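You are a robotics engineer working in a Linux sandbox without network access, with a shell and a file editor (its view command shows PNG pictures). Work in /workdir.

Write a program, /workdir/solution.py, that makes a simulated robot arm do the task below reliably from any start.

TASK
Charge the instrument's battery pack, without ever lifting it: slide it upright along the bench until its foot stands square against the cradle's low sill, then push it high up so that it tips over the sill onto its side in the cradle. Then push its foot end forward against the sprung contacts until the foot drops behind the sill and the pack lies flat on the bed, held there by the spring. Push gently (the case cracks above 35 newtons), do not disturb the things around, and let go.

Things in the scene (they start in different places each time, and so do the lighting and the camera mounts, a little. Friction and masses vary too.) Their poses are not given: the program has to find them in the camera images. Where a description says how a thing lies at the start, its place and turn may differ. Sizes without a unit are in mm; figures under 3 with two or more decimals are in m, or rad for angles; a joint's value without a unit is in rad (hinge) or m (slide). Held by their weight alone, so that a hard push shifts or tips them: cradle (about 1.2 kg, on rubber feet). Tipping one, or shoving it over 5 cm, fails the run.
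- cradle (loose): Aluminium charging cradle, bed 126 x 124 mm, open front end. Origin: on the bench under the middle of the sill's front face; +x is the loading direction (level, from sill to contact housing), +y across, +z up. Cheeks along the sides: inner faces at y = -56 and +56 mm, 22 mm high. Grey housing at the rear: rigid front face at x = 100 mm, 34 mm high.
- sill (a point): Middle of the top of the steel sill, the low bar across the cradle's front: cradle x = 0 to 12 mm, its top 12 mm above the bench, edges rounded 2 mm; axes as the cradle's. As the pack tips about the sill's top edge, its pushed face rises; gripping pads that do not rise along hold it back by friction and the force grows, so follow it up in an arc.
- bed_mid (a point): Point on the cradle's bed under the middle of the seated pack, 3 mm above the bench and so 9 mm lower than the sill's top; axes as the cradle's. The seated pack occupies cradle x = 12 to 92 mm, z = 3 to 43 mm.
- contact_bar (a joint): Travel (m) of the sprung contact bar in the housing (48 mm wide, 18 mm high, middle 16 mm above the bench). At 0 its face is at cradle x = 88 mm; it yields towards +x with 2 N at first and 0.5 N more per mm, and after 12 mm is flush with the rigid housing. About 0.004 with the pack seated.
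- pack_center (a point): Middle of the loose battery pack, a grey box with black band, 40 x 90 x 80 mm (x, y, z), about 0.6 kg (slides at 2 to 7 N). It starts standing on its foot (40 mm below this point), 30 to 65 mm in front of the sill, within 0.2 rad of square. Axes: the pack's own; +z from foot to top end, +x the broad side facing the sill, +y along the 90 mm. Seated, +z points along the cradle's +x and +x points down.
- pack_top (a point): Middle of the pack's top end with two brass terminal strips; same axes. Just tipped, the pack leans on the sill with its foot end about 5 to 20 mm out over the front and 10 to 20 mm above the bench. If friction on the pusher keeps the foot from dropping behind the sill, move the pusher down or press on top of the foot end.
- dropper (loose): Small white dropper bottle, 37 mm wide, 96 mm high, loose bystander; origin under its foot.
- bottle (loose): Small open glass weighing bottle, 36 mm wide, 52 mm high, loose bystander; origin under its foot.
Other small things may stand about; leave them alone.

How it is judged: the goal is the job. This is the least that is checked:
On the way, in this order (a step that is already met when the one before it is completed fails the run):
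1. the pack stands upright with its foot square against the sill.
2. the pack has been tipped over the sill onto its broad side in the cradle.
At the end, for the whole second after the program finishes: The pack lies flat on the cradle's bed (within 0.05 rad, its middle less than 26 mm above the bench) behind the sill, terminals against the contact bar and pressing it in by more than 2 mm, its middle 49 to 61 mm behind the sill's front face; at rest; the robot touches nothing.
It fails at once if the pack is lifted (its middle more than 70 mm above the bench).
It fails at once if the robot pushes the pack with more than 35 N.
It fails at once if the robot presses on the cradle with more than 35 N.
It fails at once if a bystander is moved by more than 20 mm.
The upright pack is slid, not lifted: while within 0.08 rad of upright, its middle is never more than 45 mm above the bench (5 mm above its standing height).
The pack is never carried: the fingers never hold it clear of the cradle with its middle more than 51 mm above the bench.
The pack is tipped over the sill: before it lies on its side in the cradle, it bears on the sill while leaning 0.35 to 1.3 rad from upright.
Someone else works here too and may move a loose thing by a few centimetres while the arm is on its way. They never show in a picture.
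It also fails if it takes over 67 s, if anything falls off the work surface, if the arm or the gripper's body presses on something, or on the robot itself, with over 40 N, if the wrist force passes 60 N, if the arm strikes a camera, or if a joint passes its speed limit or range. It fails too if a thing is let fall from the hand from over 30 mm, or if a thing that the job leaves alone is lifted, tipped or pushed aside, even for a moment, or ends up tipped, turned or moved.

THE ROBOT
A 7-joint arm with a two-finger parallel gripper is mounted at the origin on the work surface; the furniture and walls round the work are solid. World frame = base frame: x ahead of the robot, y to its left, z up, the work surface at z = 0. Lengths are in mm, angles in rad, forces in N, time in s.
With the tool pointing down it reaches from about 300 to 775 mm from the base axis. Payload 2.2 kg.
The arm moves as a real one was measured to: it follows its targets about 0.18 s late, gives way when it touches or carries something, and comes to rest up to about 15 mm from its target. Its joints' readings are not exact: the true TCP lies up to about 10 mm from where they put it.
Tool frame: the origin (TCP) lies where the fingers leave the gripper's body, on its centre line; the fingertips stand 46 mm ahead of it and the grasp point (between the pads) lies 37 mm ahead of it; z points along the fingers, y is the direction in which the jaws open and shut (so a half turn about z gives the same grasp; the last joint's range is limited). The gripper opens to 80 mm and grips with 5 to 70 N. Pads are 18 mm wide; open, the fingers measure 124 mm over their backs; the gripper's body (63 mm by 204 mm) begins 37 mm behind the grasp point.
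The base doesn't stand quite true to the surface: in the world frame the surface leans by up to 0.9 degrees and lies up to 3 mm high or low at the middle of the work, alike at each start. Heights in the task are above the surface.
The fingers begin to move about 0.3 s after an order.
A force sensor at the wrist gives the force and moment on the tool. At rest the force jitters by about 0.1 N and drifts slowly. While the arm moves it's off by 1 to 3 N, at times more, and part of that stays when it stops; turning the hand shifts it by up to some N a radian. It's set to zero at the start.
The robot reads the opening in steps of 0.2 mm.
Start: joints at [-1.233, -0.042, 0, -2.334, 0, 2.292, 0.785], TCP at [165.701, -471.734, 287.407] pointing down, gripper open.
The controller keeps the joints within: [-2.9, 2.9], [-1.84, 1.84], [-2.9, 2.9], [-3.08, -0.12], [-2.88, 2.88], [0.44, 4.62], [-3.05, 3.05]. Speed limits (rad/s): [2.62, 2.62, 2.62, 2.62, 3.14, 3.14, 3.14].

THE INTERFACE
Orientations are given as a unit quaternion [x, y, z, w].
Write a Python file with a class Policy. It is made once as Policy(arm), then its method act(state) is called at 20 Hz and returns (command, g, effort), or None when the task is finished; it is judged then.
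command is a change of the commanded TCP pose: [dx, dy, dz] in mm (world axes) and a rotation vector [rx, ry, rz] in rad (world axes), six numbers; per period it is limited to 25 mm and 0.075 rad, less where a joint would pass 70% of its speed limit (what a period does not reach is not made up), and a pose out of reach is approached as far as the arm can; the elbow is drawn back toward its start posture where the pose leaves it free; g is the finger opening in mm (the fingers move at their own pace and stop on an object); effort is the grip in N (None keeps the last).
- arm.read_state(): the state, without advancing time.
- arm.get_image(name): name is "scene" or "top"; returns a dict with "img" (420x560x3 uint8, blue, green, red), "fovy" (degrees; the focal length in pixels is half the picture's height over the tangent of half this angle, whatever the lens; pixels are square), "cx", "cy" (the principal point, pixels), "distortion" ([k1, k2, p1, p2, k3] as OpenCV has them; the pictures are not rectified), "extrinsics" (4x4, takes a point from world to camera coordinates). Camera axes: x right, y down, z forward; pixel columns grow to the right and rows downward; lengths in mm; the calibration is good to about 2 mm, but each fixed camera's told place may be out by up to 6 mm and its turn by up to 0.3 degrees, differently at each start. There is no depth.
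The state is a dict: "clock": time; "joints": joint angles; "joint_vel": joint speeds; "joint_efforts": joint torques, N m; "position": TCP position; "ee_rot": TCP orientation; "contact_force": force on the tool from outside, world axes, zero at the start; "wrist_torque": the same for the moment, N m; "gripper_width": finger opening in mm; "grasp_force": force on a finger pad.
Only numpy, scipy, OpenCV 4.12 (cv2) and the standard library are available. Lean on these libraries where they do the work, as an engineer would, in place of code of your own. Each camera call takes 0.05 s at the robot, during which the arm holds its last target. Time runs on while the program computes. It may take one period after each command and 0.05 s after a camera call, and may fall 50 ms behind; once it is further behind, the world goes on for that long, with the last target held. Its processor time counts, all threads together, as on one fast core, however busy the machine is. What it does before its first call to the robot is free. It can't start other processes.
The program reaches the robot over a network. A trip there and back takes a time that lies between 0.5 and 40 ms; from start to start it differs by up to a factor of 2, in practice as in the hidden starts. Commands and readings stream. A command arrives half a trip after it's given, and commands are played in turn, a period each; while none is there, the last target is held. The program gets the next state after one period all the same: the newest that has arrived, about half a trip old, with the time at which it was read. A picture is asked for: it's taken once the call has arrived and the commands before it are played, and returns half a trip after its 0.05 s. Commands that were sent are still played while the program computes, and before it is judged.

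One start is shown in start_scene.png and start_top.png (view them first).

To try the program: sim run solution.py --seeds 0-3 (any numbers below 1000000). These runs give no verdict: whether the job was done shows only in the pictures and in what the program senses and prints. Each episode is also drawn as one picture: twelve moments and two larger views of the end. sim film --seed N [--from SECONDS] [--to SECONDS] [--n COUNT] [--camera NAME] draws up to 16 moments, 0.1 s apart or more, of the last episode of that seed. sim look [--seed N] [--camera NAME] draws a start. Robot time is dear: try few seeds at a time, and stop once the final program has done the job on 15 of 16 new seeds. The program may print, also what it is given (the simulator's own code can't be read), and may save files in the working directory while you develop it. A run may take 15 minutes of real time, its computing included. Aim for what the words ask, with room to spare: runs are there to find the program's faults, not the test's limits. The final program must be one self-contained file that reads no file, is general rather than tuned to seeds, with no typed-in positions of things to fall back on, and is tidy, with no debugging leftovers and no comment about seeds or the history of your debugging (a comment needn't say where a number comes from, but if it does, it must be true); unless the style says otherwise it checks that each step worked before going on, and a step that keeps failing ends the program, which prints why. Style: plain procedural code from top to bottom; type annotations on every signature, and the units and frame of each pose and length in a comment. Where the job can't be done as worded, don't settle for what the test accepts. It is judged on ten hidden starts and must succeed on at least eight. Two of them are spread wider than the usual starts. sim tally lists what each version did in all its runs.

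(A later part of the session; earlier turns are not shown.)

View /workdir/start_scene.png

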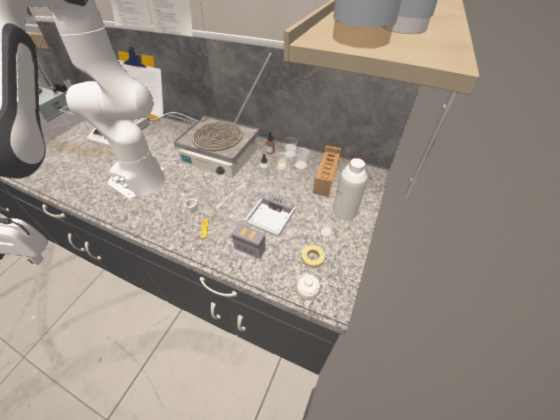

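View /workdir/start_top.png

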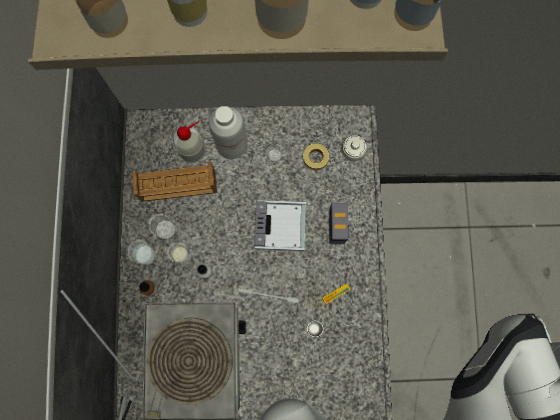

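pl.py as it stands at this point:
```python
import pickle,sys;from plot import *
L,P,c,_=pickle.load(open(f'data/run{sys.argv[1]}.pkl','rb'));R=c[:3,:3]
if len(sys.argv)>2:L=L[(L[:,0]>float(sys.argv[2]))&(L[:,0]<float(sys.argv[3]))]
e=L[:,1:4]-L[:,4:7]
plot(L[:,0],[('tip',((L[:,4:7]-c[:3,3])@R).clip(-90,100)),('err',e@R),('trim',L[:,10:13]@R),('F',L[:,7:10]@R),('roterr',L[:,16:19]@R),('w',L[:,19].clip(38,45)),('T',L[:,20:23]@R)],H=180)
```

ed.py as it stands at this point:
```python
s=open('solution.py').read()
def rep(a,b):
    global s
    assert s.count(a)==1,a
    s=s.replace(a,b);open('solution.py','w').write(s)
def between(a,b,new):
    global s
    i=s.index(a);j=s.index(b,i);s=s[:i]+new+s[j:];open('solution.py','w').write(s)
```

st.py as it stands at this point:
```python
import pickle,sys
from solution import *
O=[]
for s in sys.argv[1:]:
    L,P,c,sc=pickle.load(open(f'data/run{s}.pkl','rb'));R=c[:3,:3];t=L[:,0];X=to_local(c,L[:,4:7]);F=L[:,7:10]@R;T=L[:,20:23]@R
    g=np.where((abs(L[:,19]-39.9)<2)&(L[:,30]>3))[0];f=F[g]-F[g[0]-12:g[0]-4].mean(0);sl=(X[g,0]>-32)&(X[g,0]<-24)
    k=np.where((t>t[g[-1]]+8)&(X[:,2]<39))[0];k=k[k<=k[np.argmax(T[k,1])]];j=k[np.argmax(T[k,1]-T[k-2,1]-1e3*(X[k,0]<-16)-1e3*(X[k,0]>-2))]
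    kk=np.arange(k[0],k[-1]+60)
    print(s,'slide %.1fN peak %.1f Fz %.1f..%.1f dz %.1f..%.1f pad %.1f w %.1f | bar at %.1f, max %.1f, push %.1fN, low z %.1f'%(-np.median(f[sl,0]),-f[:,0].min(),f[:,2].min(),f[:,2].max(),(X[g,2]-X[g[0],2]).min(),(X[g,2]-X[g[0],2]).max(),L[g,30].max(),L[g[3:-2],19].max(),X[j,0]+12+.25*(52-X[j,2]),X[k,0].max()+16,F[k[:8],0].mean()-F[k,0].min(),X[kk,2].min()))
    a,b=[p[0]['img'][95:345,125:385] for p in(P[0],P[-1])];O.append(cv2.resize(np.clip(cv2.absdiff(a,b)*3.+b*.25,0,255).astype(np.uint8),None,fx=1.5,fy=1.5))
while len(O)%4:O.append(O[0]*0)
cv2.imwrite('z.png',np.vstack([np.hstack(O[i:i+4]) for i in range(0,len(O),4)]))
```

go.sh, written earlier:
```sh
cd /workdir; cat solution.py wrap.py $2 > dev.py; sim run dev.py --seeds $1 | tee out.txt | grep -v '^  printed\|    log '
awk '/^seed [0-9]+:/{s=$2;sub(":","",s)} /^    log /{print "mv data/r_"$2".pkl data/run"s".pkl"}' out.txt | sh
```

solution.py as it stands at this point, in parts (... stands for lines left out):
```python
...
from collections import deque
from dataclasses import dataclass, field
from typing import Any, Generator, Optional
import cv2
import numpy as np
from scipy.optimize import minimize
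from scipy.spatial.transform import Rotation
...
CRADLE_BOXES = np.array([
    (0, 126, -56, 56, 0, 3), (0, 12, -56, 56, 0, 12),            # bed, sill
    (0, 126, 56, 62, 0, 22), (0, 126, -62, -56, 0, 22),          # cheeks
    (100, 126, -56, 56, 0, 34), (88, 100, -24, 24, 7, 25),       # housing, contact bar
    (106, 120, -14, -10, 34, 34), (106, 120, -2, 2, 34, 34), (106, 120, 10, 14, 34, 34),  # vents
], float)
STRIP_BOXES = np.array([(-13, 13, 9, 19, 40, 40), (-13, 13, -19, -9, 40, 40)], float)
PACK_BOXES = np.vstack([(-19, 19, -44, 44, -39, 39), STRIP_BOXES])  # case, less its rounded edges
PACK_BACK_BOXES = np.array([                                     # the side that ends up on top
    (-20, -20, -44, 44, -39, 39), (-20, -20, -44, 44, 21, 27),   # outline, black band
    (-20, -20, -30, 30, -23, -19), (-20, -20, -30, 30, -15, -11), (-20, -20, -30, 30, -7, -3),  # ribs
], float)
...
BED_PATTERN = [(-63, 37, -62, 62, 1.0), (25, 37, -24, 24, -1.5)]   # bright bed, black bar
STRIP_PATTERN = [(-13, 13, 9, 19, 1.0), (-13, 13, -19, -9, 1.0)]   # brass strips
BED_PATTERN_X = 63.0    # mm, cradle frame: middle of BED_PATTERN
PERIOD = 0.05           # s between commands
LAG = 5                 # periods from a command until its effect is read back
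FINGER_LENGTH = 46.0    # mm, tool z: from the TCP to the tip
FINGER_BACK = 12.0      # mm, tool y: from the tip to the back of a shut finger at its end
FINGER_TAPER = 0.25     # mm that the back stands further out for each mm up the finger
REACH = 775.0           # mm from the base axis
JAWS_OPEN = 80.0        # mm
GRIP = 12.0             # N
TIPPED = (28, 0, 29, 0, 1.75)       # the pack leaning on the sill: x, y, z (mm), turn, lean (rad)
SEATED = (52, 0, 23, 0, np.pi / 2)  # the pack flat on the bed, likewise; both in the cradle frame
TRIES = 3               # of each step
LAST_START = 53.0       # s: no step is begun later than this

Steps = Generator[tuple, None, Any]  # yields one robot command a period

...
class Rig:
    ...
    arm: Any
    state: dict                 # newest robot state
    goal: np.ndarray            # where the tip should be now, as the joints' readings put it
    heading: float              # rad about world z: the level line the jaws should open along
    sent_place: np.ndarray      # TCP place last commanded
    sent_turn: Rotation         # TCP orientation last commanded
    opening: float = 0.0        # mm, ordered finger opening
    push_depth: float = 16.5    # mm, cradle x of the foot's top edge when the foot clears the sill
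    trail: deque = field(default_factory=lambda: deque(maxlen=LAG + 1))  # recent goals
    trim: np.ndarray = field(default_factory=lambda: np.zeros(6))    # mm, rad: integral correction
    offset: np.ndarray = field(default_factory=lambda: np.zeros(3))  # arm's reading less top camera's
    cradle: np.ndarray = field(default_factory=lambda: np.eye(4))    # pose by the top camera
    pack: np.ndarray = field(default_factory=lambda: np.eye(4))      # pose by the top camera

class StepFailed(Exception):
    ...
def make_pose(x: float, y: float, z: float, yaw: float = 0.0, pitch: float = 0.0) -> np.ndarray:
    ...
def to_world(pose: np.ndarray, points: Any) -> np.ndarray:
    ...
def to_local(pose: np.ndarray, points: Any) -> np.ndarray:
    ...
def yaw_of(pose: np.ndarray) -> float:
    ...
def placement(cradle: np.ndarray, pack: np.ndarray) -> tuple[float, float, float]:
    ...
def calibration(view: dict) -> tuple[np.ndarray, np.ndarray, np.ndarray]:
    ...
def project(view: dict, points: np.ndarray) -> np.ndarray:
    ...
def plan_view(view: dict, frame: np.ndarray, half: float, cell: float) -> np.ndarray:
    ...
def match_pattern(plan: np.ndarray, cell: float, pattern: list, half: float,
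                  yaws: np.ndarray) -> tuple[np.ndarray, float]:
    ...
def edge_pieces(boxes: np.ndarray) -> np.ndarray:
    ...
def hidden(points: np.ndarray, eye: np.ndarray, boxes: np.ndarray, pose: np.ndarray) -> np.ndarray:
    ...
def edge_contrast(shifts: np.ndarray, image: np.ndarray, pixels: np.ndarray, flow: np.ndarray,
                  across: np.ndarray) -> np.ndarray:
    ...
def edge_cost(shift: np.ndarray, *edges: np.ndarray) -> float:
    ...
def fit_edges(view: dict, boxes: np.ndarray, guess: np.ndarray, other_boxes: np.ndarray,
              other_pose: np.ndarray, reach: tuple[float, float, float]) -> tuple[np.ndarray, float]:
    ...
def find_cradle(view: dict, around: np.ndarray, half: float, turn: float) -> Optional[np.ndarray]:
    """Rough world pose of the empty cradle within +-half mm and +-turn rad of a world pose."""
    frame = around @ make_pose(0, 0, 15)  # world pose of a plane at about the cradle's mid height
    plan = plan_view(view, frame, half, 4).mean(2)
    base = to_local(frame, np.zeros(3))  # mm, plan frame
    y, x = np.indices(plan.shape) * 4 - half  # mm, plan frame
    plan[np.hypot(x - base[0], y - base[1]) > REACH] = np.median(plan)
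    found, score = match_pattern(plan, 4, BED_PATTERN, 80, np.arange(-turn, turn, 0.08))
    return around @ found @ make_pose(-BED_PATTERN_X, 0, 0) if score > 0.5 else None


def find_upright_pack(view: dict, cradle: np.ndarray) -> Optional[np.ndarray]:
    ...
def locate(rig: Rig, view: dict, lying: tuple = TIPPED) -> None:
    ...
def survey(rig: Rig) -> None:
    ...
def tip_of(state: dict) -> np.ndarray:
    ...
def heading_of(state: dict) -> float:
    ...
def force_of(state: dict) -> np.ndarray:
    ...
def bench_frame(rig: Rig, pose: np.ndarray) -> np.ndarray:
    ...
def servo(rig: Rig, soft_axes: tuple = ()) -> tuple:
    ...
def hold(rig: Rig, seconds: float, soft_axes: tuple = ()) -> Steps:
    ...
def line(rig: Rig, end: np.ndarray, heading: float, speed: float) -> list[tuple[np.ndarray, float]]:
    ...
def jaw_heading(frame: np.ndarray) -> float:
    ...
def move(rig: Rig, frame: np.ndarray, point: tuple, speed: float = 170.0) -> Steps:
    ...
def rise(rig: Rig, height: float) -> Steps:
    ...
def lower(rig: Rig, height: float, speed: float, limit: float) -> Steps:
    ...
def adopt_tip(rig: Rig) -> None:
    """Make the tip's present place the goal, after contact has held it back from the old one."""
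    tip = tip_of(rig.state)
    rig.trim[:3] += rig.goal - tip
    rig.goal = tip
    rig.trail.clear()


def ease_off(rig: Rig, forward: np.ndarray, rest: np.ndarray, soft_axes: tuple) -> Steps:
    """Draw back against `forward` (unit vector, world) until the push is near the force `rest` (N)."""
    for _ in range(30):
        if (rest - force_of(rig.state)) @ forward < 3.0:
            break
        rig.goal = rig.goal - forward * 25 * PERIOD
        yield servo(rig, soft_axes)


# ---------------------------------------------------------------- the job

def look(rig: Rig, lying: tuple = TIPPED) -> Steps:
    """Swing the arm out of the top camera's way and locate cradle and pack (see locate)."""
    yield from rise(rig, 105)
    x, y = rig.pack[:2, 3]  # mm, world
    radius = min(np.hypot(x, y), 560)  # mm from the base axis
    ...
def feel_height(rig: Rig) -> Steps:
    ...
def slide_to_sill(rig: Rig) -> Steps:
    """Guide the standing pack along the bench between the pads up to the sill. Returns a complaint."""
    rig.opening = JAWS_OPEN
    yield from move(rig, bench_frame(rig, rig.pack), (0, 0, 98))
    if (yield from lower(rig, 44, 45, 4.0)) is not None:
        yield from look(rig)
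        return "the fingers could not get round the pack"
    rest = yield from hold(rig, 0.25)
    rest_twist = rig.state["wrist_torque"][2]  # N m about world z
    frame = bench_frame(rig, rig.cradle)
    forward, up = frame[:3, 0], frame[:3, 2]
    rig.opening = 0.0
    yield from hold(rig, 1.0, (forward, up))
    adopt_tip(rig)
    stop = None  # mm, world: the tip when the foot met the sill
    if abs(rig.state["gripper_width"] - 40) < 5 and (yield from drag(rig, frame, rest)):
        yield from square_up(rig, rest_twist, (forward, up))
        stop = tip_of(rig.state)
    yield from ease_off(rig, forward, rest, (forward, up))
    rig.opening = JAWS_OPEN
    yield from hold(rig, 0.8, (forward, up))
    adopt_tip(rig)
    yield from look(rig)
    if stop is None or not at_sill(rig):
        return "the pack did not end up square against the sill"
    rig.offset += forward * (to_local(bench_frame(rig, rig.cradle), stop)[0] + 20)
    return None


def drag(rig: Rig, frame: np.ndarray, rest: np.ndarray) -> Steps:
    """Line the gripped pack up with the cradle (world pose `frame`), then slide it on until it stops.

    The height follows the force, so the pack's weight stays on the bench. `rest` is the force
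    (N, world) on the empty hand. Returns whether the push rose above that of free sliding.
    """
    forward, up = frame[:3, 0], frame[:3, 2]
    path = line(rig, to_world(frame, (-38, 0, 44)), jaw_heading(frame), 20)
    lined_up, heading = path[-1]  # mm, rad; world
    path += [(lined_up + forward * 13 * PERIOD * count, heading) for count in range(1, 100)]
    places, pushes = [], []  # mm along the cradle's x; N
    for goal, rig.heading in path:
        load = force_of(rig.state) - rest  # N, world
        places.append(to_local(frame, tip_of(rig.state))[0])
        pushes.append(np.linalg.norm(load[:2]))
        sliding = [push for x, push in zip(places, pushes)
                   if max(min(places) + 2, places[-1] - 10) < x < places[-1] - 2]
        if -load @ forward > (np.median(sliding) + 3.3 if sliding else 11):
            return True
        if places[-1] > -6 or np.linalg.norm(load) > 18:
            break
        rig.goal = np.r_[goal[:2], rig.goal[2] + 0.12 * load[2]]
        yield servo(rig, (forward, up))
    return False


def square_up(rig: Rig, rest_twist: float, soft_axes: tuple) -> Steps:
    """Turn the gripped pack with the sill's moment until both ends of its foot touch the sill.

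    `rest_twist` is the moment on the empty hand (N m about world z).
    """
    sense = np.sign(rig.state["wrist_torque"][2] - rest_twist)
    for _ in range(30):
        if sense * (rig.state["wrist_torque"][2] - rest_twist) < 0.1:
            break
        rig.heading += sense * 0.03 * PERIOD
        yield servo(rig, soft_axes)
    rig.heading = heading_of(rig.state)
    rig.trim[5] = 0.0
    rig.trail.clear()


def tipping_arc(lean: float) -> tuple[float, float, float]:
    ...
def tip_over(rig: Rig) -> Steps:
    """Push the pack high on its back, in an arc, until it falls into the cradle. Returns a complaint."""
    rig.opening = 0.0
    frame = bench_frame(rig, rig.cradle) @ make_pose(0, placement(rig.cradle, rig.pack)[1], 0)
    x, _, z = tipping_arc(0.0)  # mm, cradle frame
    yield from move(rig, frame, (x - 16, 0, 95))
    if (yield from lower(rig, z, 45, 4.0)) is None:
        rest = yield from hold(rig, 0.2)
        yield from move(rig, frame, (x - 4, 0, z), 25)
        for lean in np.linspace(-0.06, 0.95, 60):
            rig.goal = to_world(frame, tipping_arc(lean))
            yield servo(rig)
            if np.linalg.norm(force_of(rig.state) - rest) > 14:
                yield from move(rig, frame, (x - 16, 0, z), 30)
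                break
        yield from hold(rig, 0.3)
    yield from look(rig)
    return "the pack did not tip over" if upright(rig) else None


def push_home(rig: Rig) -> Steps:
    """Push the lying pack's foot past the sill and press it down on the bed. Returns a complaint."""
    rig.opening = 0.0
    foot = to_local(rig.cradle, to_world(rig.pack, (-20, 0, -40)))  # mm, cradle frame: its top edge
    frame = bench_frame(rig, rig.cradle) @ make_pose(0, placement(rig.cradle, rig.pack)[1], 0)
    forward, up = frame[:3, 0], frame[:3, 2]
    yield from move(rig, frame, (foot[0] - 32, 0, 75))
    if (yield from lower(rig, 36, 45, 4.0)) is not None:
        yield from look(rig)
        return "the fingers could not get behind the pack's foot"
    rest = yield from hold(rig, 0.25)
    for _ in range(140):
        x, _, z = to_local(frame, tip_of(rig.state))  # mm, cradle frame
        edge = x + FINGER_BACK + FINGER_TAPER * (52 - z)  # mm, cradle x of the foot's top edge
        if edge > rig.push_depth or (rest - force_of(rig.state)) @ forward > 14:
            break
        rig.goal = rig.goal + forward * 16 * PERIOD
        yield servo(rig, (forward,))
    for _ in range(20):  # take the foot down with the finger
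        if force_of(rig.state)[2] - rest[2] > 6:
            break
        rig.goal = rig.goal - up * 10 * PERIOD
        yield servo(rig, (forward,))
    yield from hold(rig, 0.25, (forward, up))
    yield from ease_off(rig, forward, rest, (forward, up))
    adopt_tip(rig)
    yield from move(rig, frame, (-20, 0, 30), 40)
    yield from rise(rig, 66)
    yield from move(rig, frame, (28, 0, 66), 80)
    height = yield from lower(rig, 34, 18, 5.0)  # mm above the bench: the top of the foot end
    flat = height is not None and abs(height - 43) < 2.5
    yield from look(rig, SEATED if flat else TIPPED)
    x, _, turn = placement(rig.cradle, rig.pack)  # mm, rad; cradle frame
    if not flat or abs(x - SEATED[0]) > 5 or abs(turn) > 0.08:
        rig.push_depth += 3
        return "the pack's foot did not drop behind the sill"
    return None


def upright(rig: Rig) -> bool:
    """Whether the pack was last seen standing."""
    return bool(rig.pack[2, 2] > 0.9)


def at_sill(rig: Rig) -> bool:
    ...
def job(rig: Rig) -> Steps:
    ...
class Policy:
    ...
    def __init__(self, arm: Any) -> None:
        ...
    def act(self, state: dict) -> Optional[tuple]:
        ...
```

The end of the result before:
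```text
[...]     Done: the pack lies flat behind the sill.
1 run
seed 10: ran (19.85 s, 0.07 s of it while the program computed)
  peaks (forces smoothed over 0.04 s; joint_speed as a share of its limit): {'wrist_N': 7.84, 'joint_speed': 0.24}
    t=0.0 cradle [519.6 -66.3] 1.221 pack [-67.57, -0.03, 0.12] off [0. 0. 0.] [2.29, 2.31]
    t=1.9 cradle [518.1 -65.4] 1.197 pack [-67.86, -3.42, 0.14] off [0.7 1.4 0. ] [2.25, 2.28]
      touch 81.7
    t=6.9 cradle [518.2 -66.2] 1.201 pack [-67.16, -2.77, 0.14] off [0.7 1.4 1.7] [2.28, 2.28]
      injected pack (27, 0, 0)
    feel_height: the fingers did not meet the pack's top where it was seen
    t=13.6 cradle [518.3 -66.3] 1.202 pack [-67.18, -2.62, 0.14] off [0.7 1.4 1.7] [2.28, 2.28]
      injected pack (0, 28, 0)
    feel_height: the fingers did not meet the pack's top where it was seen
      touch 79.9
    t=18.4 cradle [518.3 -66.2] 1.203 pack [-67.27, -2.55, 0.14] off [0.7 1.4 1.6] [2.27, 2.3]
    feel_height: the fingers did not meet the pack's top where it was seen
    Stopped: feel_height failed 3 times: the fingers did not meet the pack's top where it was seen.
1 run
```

```bash
cd /workdir; mk(){ cat > inj.py <<E
_sl=slide_to_sill;_todo=$1
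def slide_to_sill(rig):
    $2
    if _todo:
        what,d=_todo.pop(0);setattr(rig,what,getattr(rig,what)@make_pose(*d));print('  injected',what,d)
    return (yield from _sl(rig))
E
}
mk "[('cradle',(28,0,0))]" "rig.push_depth=11"; sh go.sh 9 inj.py | grep -v drawn
mk "[('pack',(27,0,0)),('pack',(0,28,0))]" pass; sh go.sh 10 inj.py | grep -v drawn; python3 pl.py 9 8 50
```

View /workdir/z.png

```text
seed 9: ran (53.3 s, 1.27 s of it while the program computed)
  peaks (forces smoothed over 0.04 s; joint_speed as a share of its limit): {'wrist_N': 8.6, 'joint_speed': 0.28}
    t=0.0 cradle [507.4  66.3] 1.642 pack [-60.89, 3.69, 0.17] off [0. 0. 0.] [2.22, 2.21]
    t=2.5 cradle [507.3  66.3] 1.642 pack [-60.83, 3.54, 0.17] off [-4.3  0.1  0. ] [2.21, 2.16]
      touch 81.6
    t=7.4 cradle [507.4  66.3] 1.642 pack [-60.85, 3.45, 0.16] off [-4.3  0.1  1.6] [2.21, 2.2]
      injected cradle (28, 0, 0)
    t=17.6 cradle [507.2  65.1] 1.638 pack [-19.68, 3.39, -0.0] off [-4.3  0.1  1.6] [2.3, 2.32]
    t=25.8 cradle [507.7  66.2] 1.647 pack [18.87, 4.02, -0.0] off [-3.9 -5.8  1.6] [2.14, 2.11]
      touch 52.1
    t=39.1 cradle [507.6  67.3] 1.647 pack [44.68, 3.95, -0.01] off [-3.9 -5.8  1.6] [1.79, 1.92]
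    push_home: the pack's foot did not drop behind the sill
      touch 43.4
    t=51.5 cradle [507.7  67.1] 1.648 pack [49.74, 4.68, -0.02] off [-3.9 -5.8  1.6] [1.79, 1.85]
    Done: the pack lies flat behind the sill.
1 run
seed 10: ran (57.73 s, 0.87 s of it while the program computed)
  peaks (forces smoothed over 0.04 s; joint_speed as a share of its limit): {'wrist_N': 18.34, 'joint_speed': 0.28}
    t=0.0 cradle [519.6 -66.3] 1.221 pack [-67.57, -0.03, 0.12] off [0. 0. 0.] [2.29, 2.31]
    t=1.9 cradle [518.1 -65.4] 1.197 pack [-67.86, -3.42, 0.14] off [0.7 1.4 0. ] [2.25, 2.28]
      touch 81.7
    t=6.9 cradle [518.2 -66.2] 1.201 pack [-67.16, -2.77, 0.14] off [0.7 1.4 1.7] [2.28, 2.28]
      injected pack (27, 0, 0)
      touch 79.9
    t=11.1 cradle [518.5 -66.4] 1.207 pack [-67.23, -2.51, 0.15] off [0.7 1.4 1.7] [2.28, 2.23]
    slide_to_sill: the fingers could not get round the pack
      injected pack (0, 28, 0)
    t=22.5 cradle [517.9 -65.7] 1.196 pack [-23.95, -27.07, -0.06] off [0.7 1.4 1.7] [2.31, 2.37]
    slide_to_sill: the pack did not end up square against the sill
    t=34.3 cradle [519.3 -62.1] 1.203 pack [-21.19, 3.7, 0.01] off [0.7 1.4 1.7] [2.28, 2.27]
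    t=42.4 cradle [519.  -62.5] 1.2 pack [18.67, 1.23, 0.0] off [-3.1 -8.2  1.7] [2.17, 2.05]
      touch 52.7
    t=55.9 cradle [519.5 -61.6] 1.201 pack [44.62, 0.01, 0.01] off [-3.1 -8.2  1.7] [1.79, 1.76]
    push_home: the pack's foot did not drop behind the sill
    Stopped: no time left for push_home.
1 run
```

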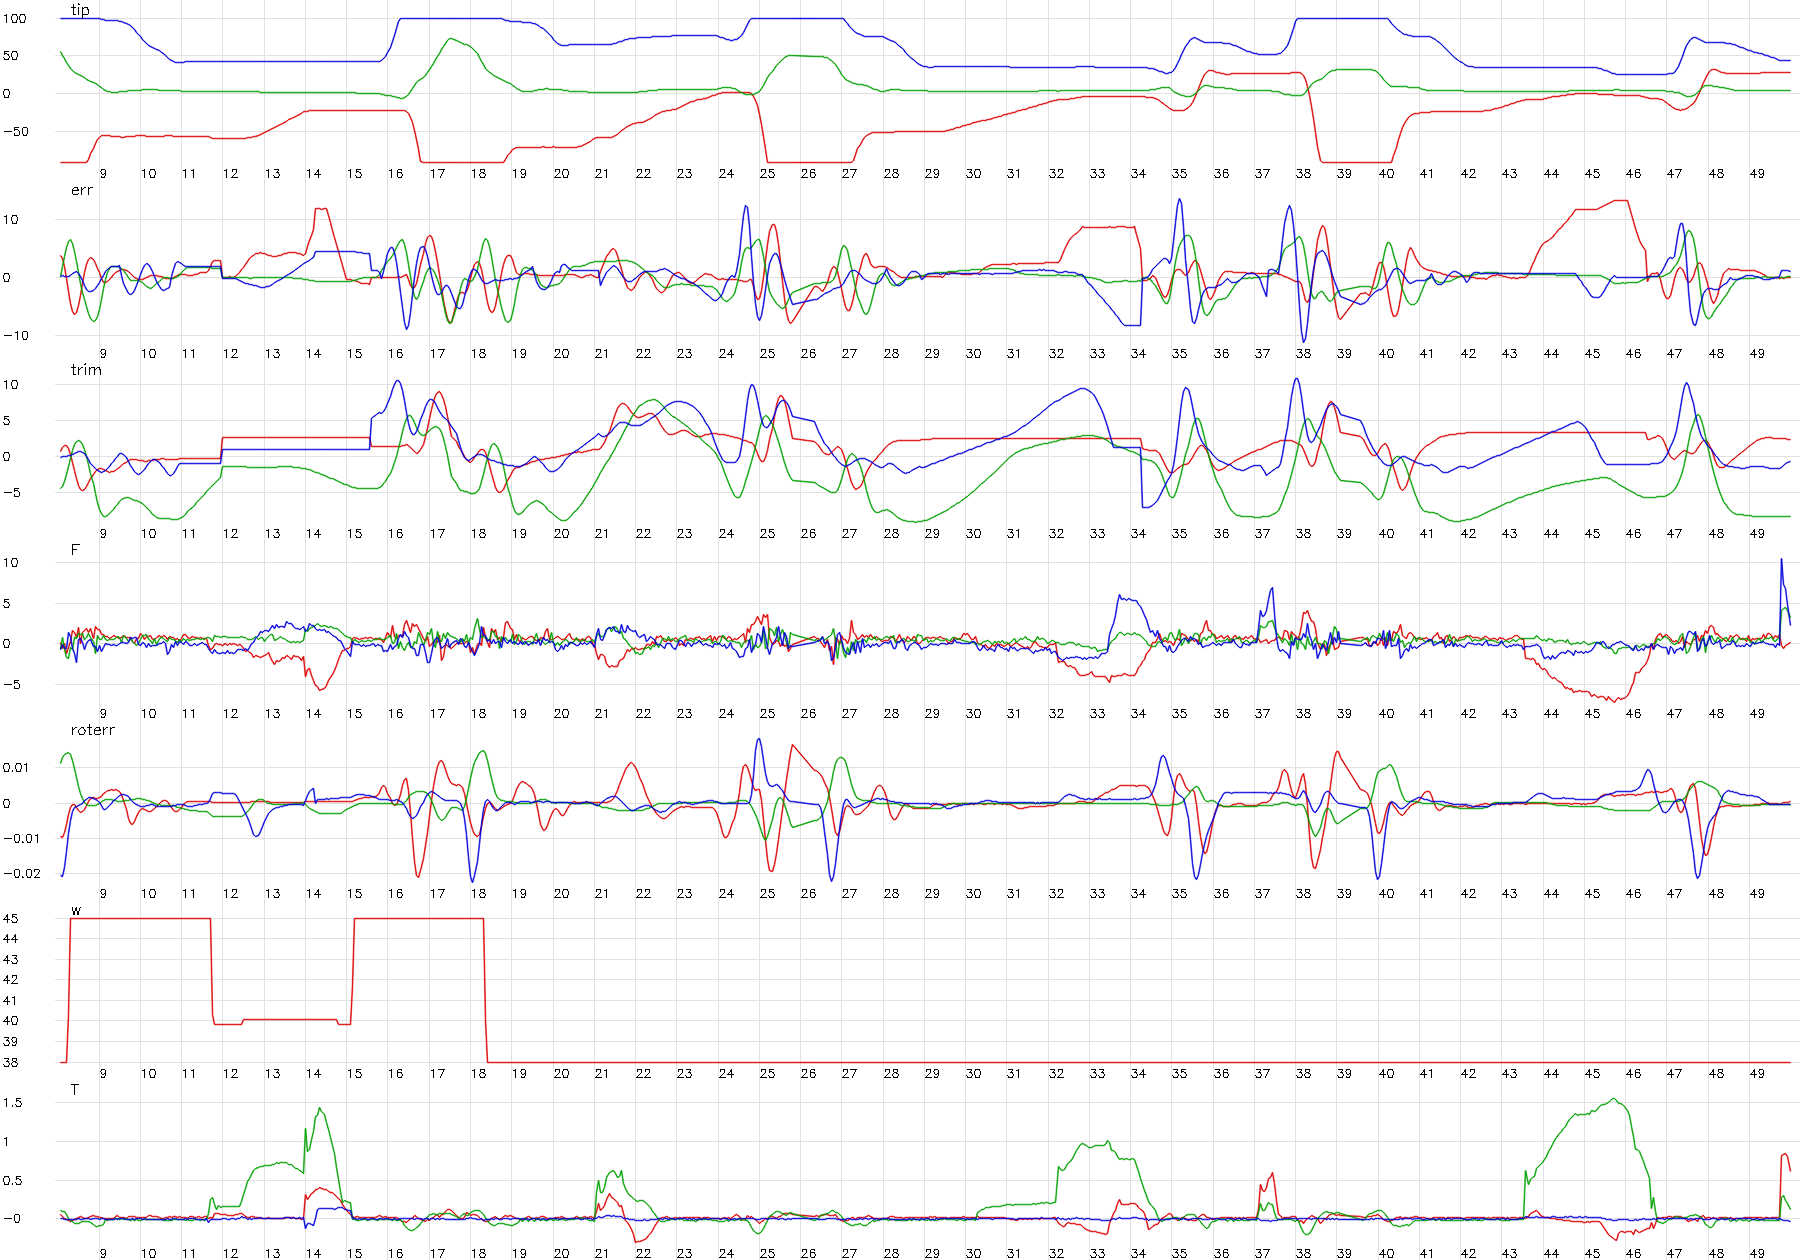

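```bash
cd /workdir; python3 pl.py 10 14 54; python3 - <<'E'
import pickle
from solution import *
np.set_printoptions(precision=2,suppress=True,linewidth=200)
L,P,c,sc=pickle.load(open('data/run10.pkl','rb'));R=c[:3,:3];t=L[:,0]
A=np.c_[t,to_local(c,L[:,4:7]),L[:,7:10]@R,L[:,20:23]@R,L[:,19]]
print(A[(t>27)&(t<32.5)][::3]);print(A[(t>48.3)&(t<51)][::3])
E
```

View /workdir/z.png

```text
[[ 27.04 -17.87 -28.71  42.32  -4.57  -1.08   3.37  -0.24   0.92   0.09  55.19]
 [ 27.19 -23.42 -30.01  42.45  -2.09  -0.85   1.01  -0.04   0.19   0.08  40.76]
 [ 27.34 -23.43 -30.01  42.45  -3.82   0.1    3.03   0.09   0.7    0.1   40.76]
 [ 27.49 -23.43 -30.    42.45  -3.76   0.17   3.08   0.08   0.7    0.1   40.76]
 [ 27.64 -23.46 -30.01  42.44  -3.9    0.18   2.85   0.08   0.71   0.1   40.76]
 [ 27.79 -23.47 -30.03  42.46  -3.82   0.11   2.81   0.09   0.7    0.1   40.76]
 [ 27.94 -23.4  -29.95  42.46  -2.89  -1.85   1.1   -0.31   0.45   0.02  40.76]
 [ 28.09 -22.98 -28.57  42.4   -2.5   -3.05   0.38  -0.51   0.37   0.05  40.76]
 [ 28.24 -22.83 -23.95  42.27  -1.99  -2.67   1.64  -0.51   0.21  -0.08  40.76]
 [ 28.39 -23.15 -16.8   42.16  -1.11  -2.19  -0.42  -0.42   0.13  -0.07  40.76]
 [ 28.54 -23.56 -10.03  42.1   -0.58  -2.11   0.04  -0.38   0.07  -0.06  40.76]
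 [ 28.69 -24.08  -5.75  42.02  -0.77  -1.69  -0.59  -0.37  -0.01  -0.05  40.76]
 [ 28.84 -24.45  -3.25  41.97  -0.93  -2.27   0.04  -0.37  -0.06  -0.02  40.76]
 [ 28.99 -24.75  -1.3   41.94  -0.39  -2.17  -0.14  -0.36  -0.1   -0.01  40.76]
 [ 29.14 -24.84   0.27  41.93  -0.56  -2.26  -0.37  -0.34  -0.07  -0.01  40.76]
 [ 29.29 -24.75   0.75  41.94  -1.15  -2.    -0.16  -0.33   0.07  -0.02  40.76]
 [ 29.44 -24.7    0.75  41.93  -1.85  -1.91  -0.09  -0.32   0.2   -0.02  40.76]
 [ 29.59 -24.65   0.76  41.95  -2.49  -1.97  -0.1   -0.32   0.34  -0.02  40.76]
 [ 29.74 -24.58   0.78  41.94  -3.13  -1.62   0.24  -0.23   0.52  -0.03  40.76]
 [ 29.89 -24.45   0.79  41.98  -4.24  -1.23   0.52  -0.15   0.81  -0.06  40.76]
 [ 30.04 -24.32   0.79  42.02  -5.5   -0.98   0.79  -0.1    1.07  -0.1   40.76]
 [ 30.19 -24.14   0.8   42.03  -5.73  -0.25   0.58   0.18   1.26  -0.13  40.76]
 [ 30.34 -23.65   1.08  42.08  -7.32   0.5    1.55   0.35   1.52  -0.13  40.53]
 [ 30.49 -22.88   1.53  42.14  -7.58   1.42   1.86   0.48   1.61  -0.15  40.3 ]
 [ 30.64 -21.95   1.73  42.21  -7.6    1.11   1.16   0.42   1.67  -0.18  40.3 ]
 [ 30.79 -21.45   1.77  42.29  -8.31   0.27   0.49   0.19   1.76  -0.11  40.08]
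 [ 30.94 -21.33   1.8   42.3   -8.66  -0.26   0.07   0.11   1.9   -0.04  40.08]
 [ 31.09 -20.59   1.92  42.31  -8.24  -1.14  -0.88  -0.08   1.83  -0.01  40.08]
 [ 31.24 -18.93   2.2   42.35  -7.31  -1.64  -2.65  -0.18   1.58  -0.12  40.08]
 [ 31.39 -18.62   2.24  42.35  -6.3   -1.47  -3.14  -0.19   1.4   -0.11  40.08]
 [ 31.54 -18.65   2.26  42.34  -5.41  -1.41  -3.67  -0.18   1.1   -0.11  40.08]
 [ 31.69 -18.78   2.19  42.37  -3.84  -1.02  -4.29  -0.11   0.78  -0.    40.08]
 [ 31.84 -18.91   2.2   42.36  -2.13  -0.74  -5.1   -0.06   0.39   0.06  40.08]
 [ 31.99 -18.9    2.17  42.37  -2.25  -0.42  -5.21  -0.04   0.39   0.07  40.08]
 [ 32.14 -18.53   0.63  43.28  -0.84   0.33   0.06   0.05  -0.02   0.02  45.57]
 [ 32.29 -17.22  -3.73  45.91  -0.56  -0.39   0.1    0.    -0.04   0.02  60.  ]
 [ 32.44 -16.72  -4.21  46.24  -0.83  -0.13   0.11   0.02  -0.03   0.02  74.88]]
[[ 48.32 -14.38   1.27  36.16  -1.55  -0.42  -0.59   0.02   0.16   0.02   0.46]
 [ 48.47 -12.01   1.45  35.92  -0.92   0.05  -0.37   0.02   0.16   0.02   0.46]
 [ 48.62  -9.65   1.52  35.66  -1.44  -0.31  -0.37   0.02   0.15   0.03   0.46]
 [ 48.77  -7.28   1.38  35.8   -1.72  -0.31  -0.55   0.03   0.16   0.02   0.46]
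 [ 48.92  -4.94   1.26  36.08  -1.83  -0.38  -0.67  -0.01   0.24   0.03   0.46]
 [ 49.07  -4.45   1.23  36.02  -3.47  -0.23  -0.18   0.03   0.55   0.03   0.46]
 [ 49.22  -4.13   1.13  36.    -4.18  -0.35  -0.67  -0.04   0.69   0.03   0.46]
 [ 49.37  -2.97   0.97  35.88  -4.87  -0.92  -0.48  -0.06   0.81   0.03   0.46]
 [ 49.52  -1.63   0.96  35.76  -5.42  -0.66  -0.27  -0.09   0.95   0.03   0.46]
 [ 49.67  -0.55   0.99  35.76  -6.03  -0.87  -0.23  -0.09   1.07   0.03   0.46]
 [ 49.82   0.58   0.96  35.94  -6.36  -1.02  -0.25  -0.1    1.17   0.03   0.46]
 [ 49.97   0.77   1.11  35.53  -6.79  -0.97  -0.06  -0.13   1.22   0.02   0.46]
 [ 50.12   0.79   1.09  35.31  -6.42  -0.66   1.47  -0.04   1.14   0.04   0.46]
 [ 50.27   0.77   1.12  35.2   -6.79  -0.34   3.09   0.01   1.17   0.04   0.46]
 [ 50.42   0.76   1.14  35.1   -7.19   0.24   5.4    0.11   1.21   0.04   0.46]
 [ 50.57   0.77   1.09  34.92  -6.6    0.83   8.14   0.24   1.09   0.06   0.46]
 [ 50.72   0.8    0.94  34.94  -6.38   0.57   7.38   0.23   1.06   0.05   0.46]
 [ 50.87   0.82   0.96  34.92  -6.39   0.74   7.56   0.24   1.07   0.05   0.46]]
```

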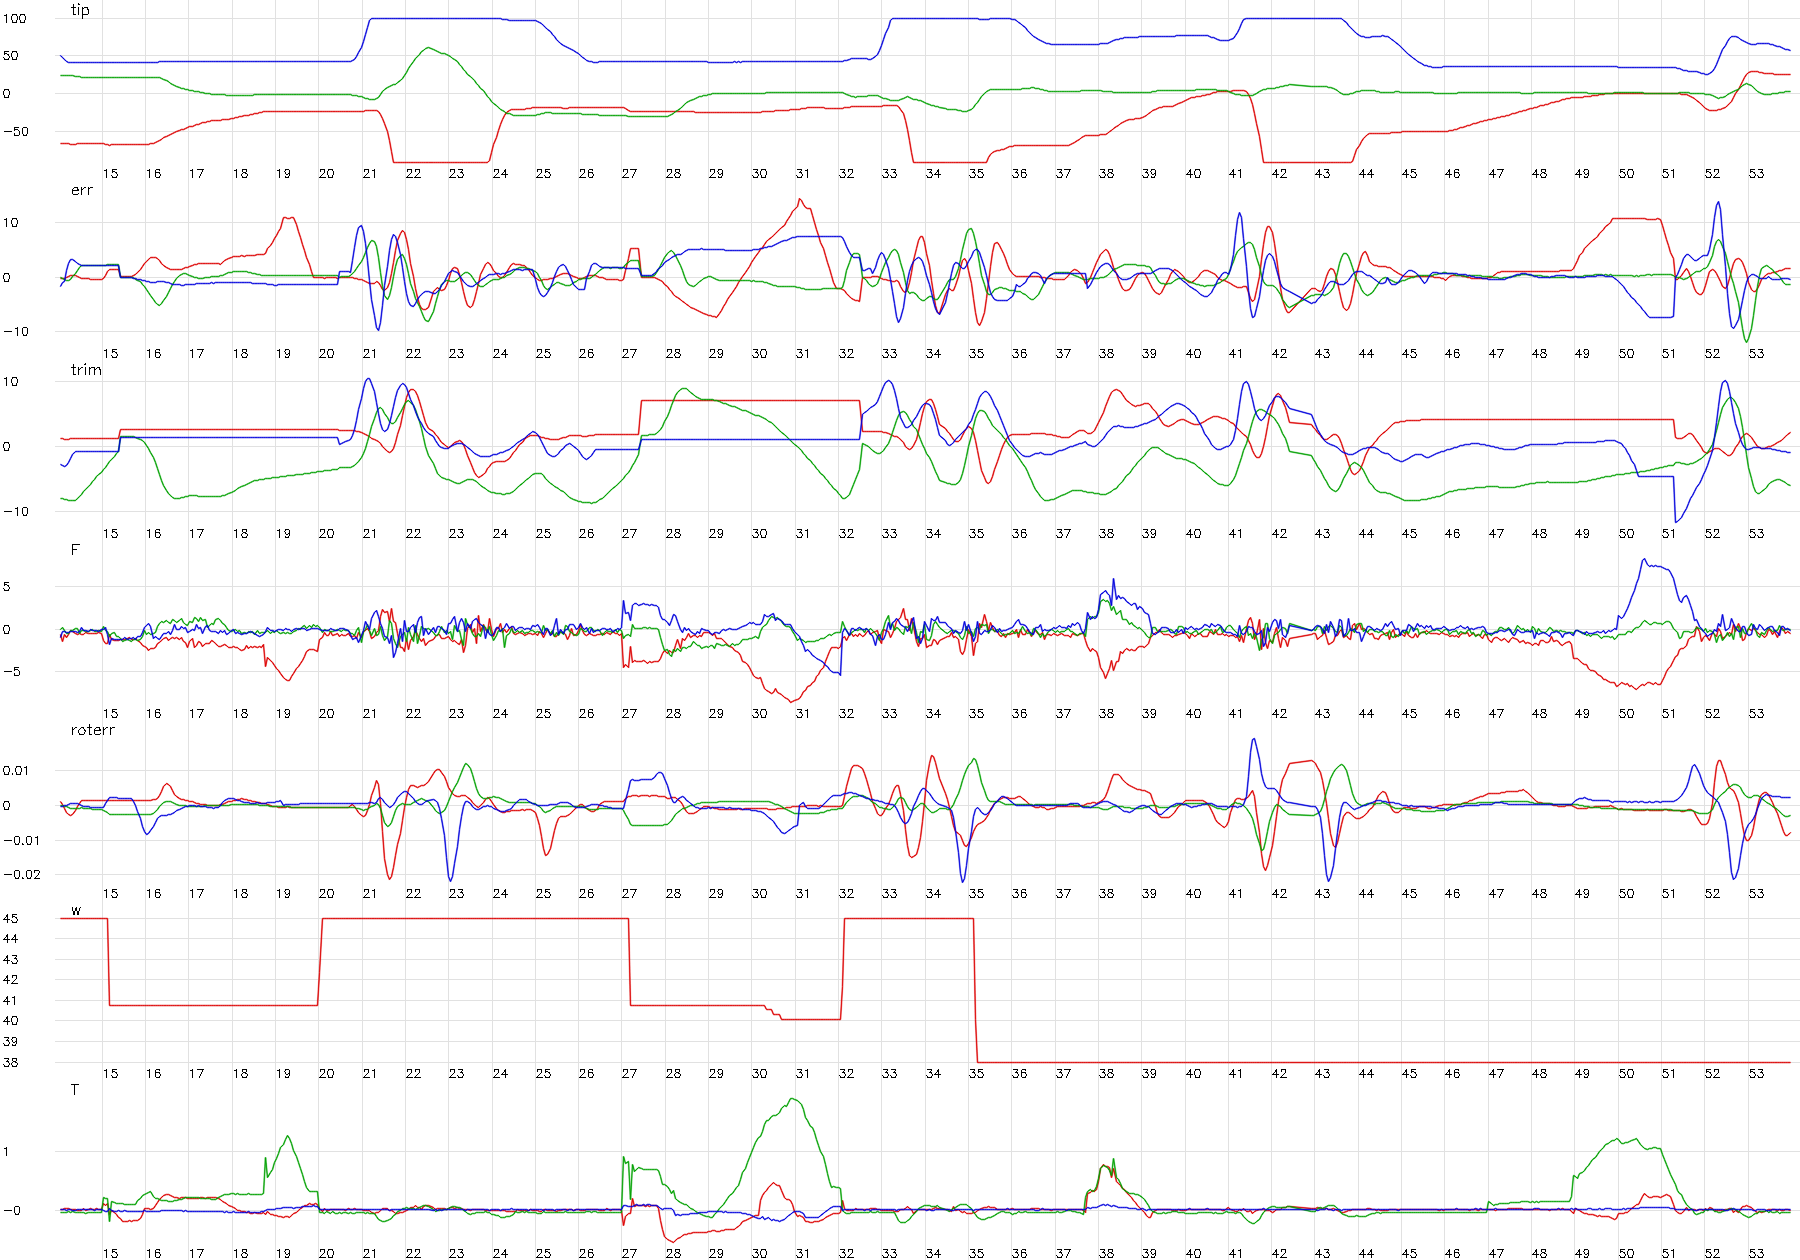

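```bash
cd /workdir; python3 - <<'E'
from ed import *
between('def ease_off','# ---------------------------------------------------------------- the job','''def shed_weight(rig: Rig, rest: np.ndarray) -> None:
    """Shift the goal's height so that the hand neither lifts nor presses (rest: N, world, empty hand)."""
    rig.goal = rig.goal + (0, 0, 0.12 * (force_of(rig.state)[2] - rest[2]))


def ease_off(rig: Rig, forward: np.ndarray, rest: np.ndarray) -> Steps:
    """Draw back against `forward` (unit vector, world) until the force is near `rest` (N, world)."""
    for _ in range(30):
        if (rest - force_of(rig.state)) @ forward < 3.0:
            break
        rig.goal = rig.goal - forward * 25 * PERIOD
        shed_weight(rig, rest)
        yield servo(rig, ALL_AXES)


''')
rep('TRIES = 3 ','ALL_AXES = tuple(np.eye(3))         # unit vectors, world\nTRIES = 3 ')
rep('square_up(rig, rest_twist, (forward, up))','square_up(rig, rest, rest_twist)')
rep('''    yield from ease_off(rig, forward, rest, (forward, up))
    rig.opening = JAWS_OPEN
    yield from hold(rig, 0.8, (forward, up))''','''    yield from ease_off(rig, forward, rest)
    rig.opening = JAWS_OPEN
    yield from hold(rig, 0.8, ALL_AXES)''')
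rep('def square_up(rig: Rig, rest_twist: float, soft_axes: tuple)','def square_up(rig: Rig, rest: np.ndarray, rest_twist: float)')
rep('`rest_twist` is the moment on the empty hand (N m about world z).','`rest` and `rest_twist` are the force (N, world) and moment (N m about z) on the empty hand.')
rep('''0.03 * PERIOD
        yield servo(rig, soft_axes)''','''0.03 * PERIOD
        shed_weight(rig, rest)
        yield servo(rig, ALL_AXES)''')
rep('''    path = line(rig, to_world(frame, (-38, 0, 44)), jaw_heading(frame), 20)
''','''    start = to_local(frame, rig.goal)[0]  # mm, cradle x of the pack's middle
    run_up = -38 if start < -42 else start - 28  # mm, cradle x; from close by it first backs off
    path = line(rig, to_world(frame, (run_up, 0, 44)), jaw_heading(frame), 20)
''')
rep('''        rig.goal = np.r_[goal[:2], rig.goal[2] + 0.12 * load[2]]
''','''        rig.goal = np.r_[goal[:2], rig.goal[2]]
        shed_weight(rig, rest)
''')
between('''    for _ in range(140):''','''    adopt_tip(rig)
    yield from move(rig, frame, (-20''','''    yield from load_spring(rig, frame, rest)
    yield from drop_foot(rig, frame, rest)
    yield from ease_off(rig, frame[:3, 0], rest)
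''')
rep('''    forward, up = frame[:3, 0], frame[:3, 2]
    yield from move(rig, frame, (foot[0]''','''    yield from move(rig, frame, (foot[0]''')
rep('def upright(','''def load_spring(rig: Rig, frame: np.ndarray, rest: np.ndarray) -> Steps:
    """Push the foot until the contact bar has yielded by rig.spring_travel.

    `frame` is the cradle's world pose, `rest` the force (N, world) on the empty hand.
    """
    forward = frame[:3, 0]
    sliding = [0.0]  # N: pushes just short of the bar
    met = 7.0  # mm, cradle x of the foot's top edge when the bar is met; found between 7 and 15
    for _ in range(150):
        x, _, z = to_local(frame, tip_of(rig.state))  # mm, cradle frame
        edge = x + FINGER_BACK + FINGER_TAPER * (52 - z)  # mm, cradle x of the foot's top edge
        push = (rest - force_of(rig.state)) @ forward  # N
        if edge < 6:
            sliding = sliding[-4:] + [push]
        elif met < edge < 15 and push < np.median(sliding) + 1.3:
            met = edge
        if edge > met + rig.spring_travel or push > MAX_PUSH:
            return
        rig.goal = rig.goal + forward * 16 * PERIOD
        yield servo(rig, (forward,))


def drop_foot(rig: Rig, frame: np.ndarray, rest: np.ndarray) -> Steps:
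    """Take the foot down with the finger, creeping on for as long as the sill holds it up.

    `frame` is the cradle's world pose, `rest` the force (N, world) on the empty hand.
    """
    forward, up = frame[:3, 0], frame[:3, 2]
    start = tip_of(rig.state)  # mm, world
    for _ in range(60):
        moved = tip_of(rig.state) - start  # mm, world
        load = force_of(rig.state) - rest  # N, world
        if moved[2] < -6 or moved @ forward > 5 or -load @ forward > MAX_PUSH:
            break
        rig.goal = rig.goal + (forward * 8 if load[2] > 4 else -up * 14) * PERIOD
        yield servo(rig, (forward, up))
    yield from hold(rig, 0.25, ALL_AXES)


def upright(''')
between('    push_depth:','    trail:','    spring_travel: float = 7.0  # mm that the leaning pack presses the bar in to clear the sill\n')
rep('rig.push_depth += 3','rig.spring_travel += 2')
rep('TIPPED = (28','MAX_PUSH = 15.0         # N\nTIPPED = (28')
rep('np.linalg.norm(load) > 18','np.linalg.norm(load) > MAX_PUSH');rep('- rest) > 14:','- rest) > MAX_PUSH:')
rep('if score > 0.5 else','if score > 0.55 else')
E
sh go.sh 10 inj.py | grep -v drawn; sh go.sh 0-1 | grep -v drawn; python3 st.py 0 1; python3 pl.py 10 14 58
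```

View /workdir/z.png

```text
seed 10: ran (61.12 s, 0.85 s of it while the program computed)
  peaks (forces smoothed over 0.04 s; joint_speed as a share of its limit): {'wrist_N': 18.34, 'joint_speed': 0.28}
    t=0.0 cradle [519.6 -66.3] 1.221 pack [-67.57, -0.03, 0.12] off [0. 0. 0.] [2.29, 2.31]
    t=1.9 cradle [518.1 -65.4] 1.197 pack [-67.86, -3.42, 0.14] off [0.7 1.4 0. ] [2.25, 2.28]
      touch 81.7
    t=6.9 cradle [518.2 -66.2] 1.201 pack [-67.16, -2.77, 0.14] off [0.7 1.4 1.7] [2.28, 2.28]
      injected pack (27, 0, 0)
      touch 79.9
    t=11.1 cradle [518.5 -66.4] 1.207 pack [-67.23, -2.51, 0.15] off [0.7 1.4 1.7] [2.28, 2.23]
    slide_to_sill: the fingers could not get round the pack
      injected pack (0, 28, 0)
    t=22.5 cradle [517.9 -65.6] 1.195 pack [-24.03, -27.19, -0.06] off [0.7 1.4 1.7] [2.31, 2.37]
    slide_to_sill: the pack did not end up square against the sill
    t=36.8 cradle [518.8 -65.3] 1.207 pack [-21.24, 3.17, 0.0] off [0.7 1.4 1.7] [2.25, 2.3]
    t=44.9 cradle [518.7 -66.4] 1.205 pack [19.36, 1.43, 0.0] off [-2.5 -6.8  1.7] [2.2, 2.02]
      touch 43.7
    t=59.3 cradle [518.4 -66.1] 1.202 pack [51.14, 0.22, 0.0] off [-2.5 -6.8  1.7] [1.72, 1.91]
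    Done: the pack lies flat behind the sill.
1 run
seed 0: ran (43.06 s, 0.7 s of it while the program computed)
  peaks (forces smoothed over 0.04 s; joint_speed as a share of its limit): {'wrist_N': 8.3, 'joint_speed': 0.29}
    t=0.0 cradle [512.5 -94. ] 1.112 pack [-57.09, 3.98, 0.08] off [0. 0. 0.] [2.46, 2.48]
    t=1.8 cradle [512.4 -94. ] 1.112 pack [-57.15, 3.92, 0.08] off [-3.8  1.6  0. ] [2.44, 2.49]
      touch 81.5
    t=6.8 cradle [512.5 -94.1] 1.112 pack [-56.93, 3.86, 0.08] off [-3.8  1.6  1.5] [2.45, 2.45]
    t=18.6 cradle [512.4 -94. ] 1.111 pack [-20.85, 0.83, -0.02] off [-3.8  1.6  1.5] [2.5, 2.28]
    t=26.8 cradle [512.5 -94.3] 1.113 pack [20.64, 0.66, -0.0] off [-6.3 -3.4  1.5] [2.37, 2.02]
      touch 43.8
    t=41.3 cradle [512.3 -94.3] 1.111 pack [51.14, -0.57, -0.01] off [-6.3 -3.4  1.5] [1.84, 1.99]
    Done: the pack lies flat behind the sill.
seed 1: ran (44.66 s, 0.65 s of it while the program computed)
  peaks (forces smoothed over 0.04 s; joint_speed as a share of its limit): {'wrist_N': 8.71, 'joint_speed': 0.28}
    t=0.0 cradle [502.5 131.7] 1.766 pack [-74.98, -0.15, -0.03] off [0. 0. 0.] [2.21, 2.23]
    t=2.7 cradle [502.5 131.8] 1.766 pack [-74.93, -0.27, -0.04] off [ 4.3 -5.1  0. ] [2.21, 2.25]
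      touch 81.9
    t=7.6 cradle [502.6 131.7] 1.766 pack [-74.88, -0.16, -0.03] off [ 4.3 -5.1  1.9] [2.2, 2.22]
    t=20.0 cradle [503.  132.4] 1.772 pack [-21.69, 2.25, -0.0] off [ 4.3 -5.1  1.9] [2.01, 2.2]
    t=28.3 cradle [502.7 131.2] 1.765 pack [21.7, 2.43, -0.01] off [  6.  -13.5   1.9] [2.02, 2.11]
      touch 43.3
    t=42.9 cradle [502.9 131.6] 1.768 pack [49.96, 6.14, -0.01] off [  6.  -13.5   1.9] [1.69, 1.85]
    Done: the pack lies flat behind the sill.
2 run
0 slide 1.9N peak 5.9 Fz -1.4..1.3 dz -0.0..0.3 pad 12.0 w 39.8 | bar at 11.1, max 19.1, push 8.5N, low z 25.0
1 slide 1.7N peak 5.5 Fz -1.9..3.8 dz -0.1..0.0 pad 12.0 w 40.1 | bar at 11.7, max 19.2, push 7.8N, low z 25.5
```

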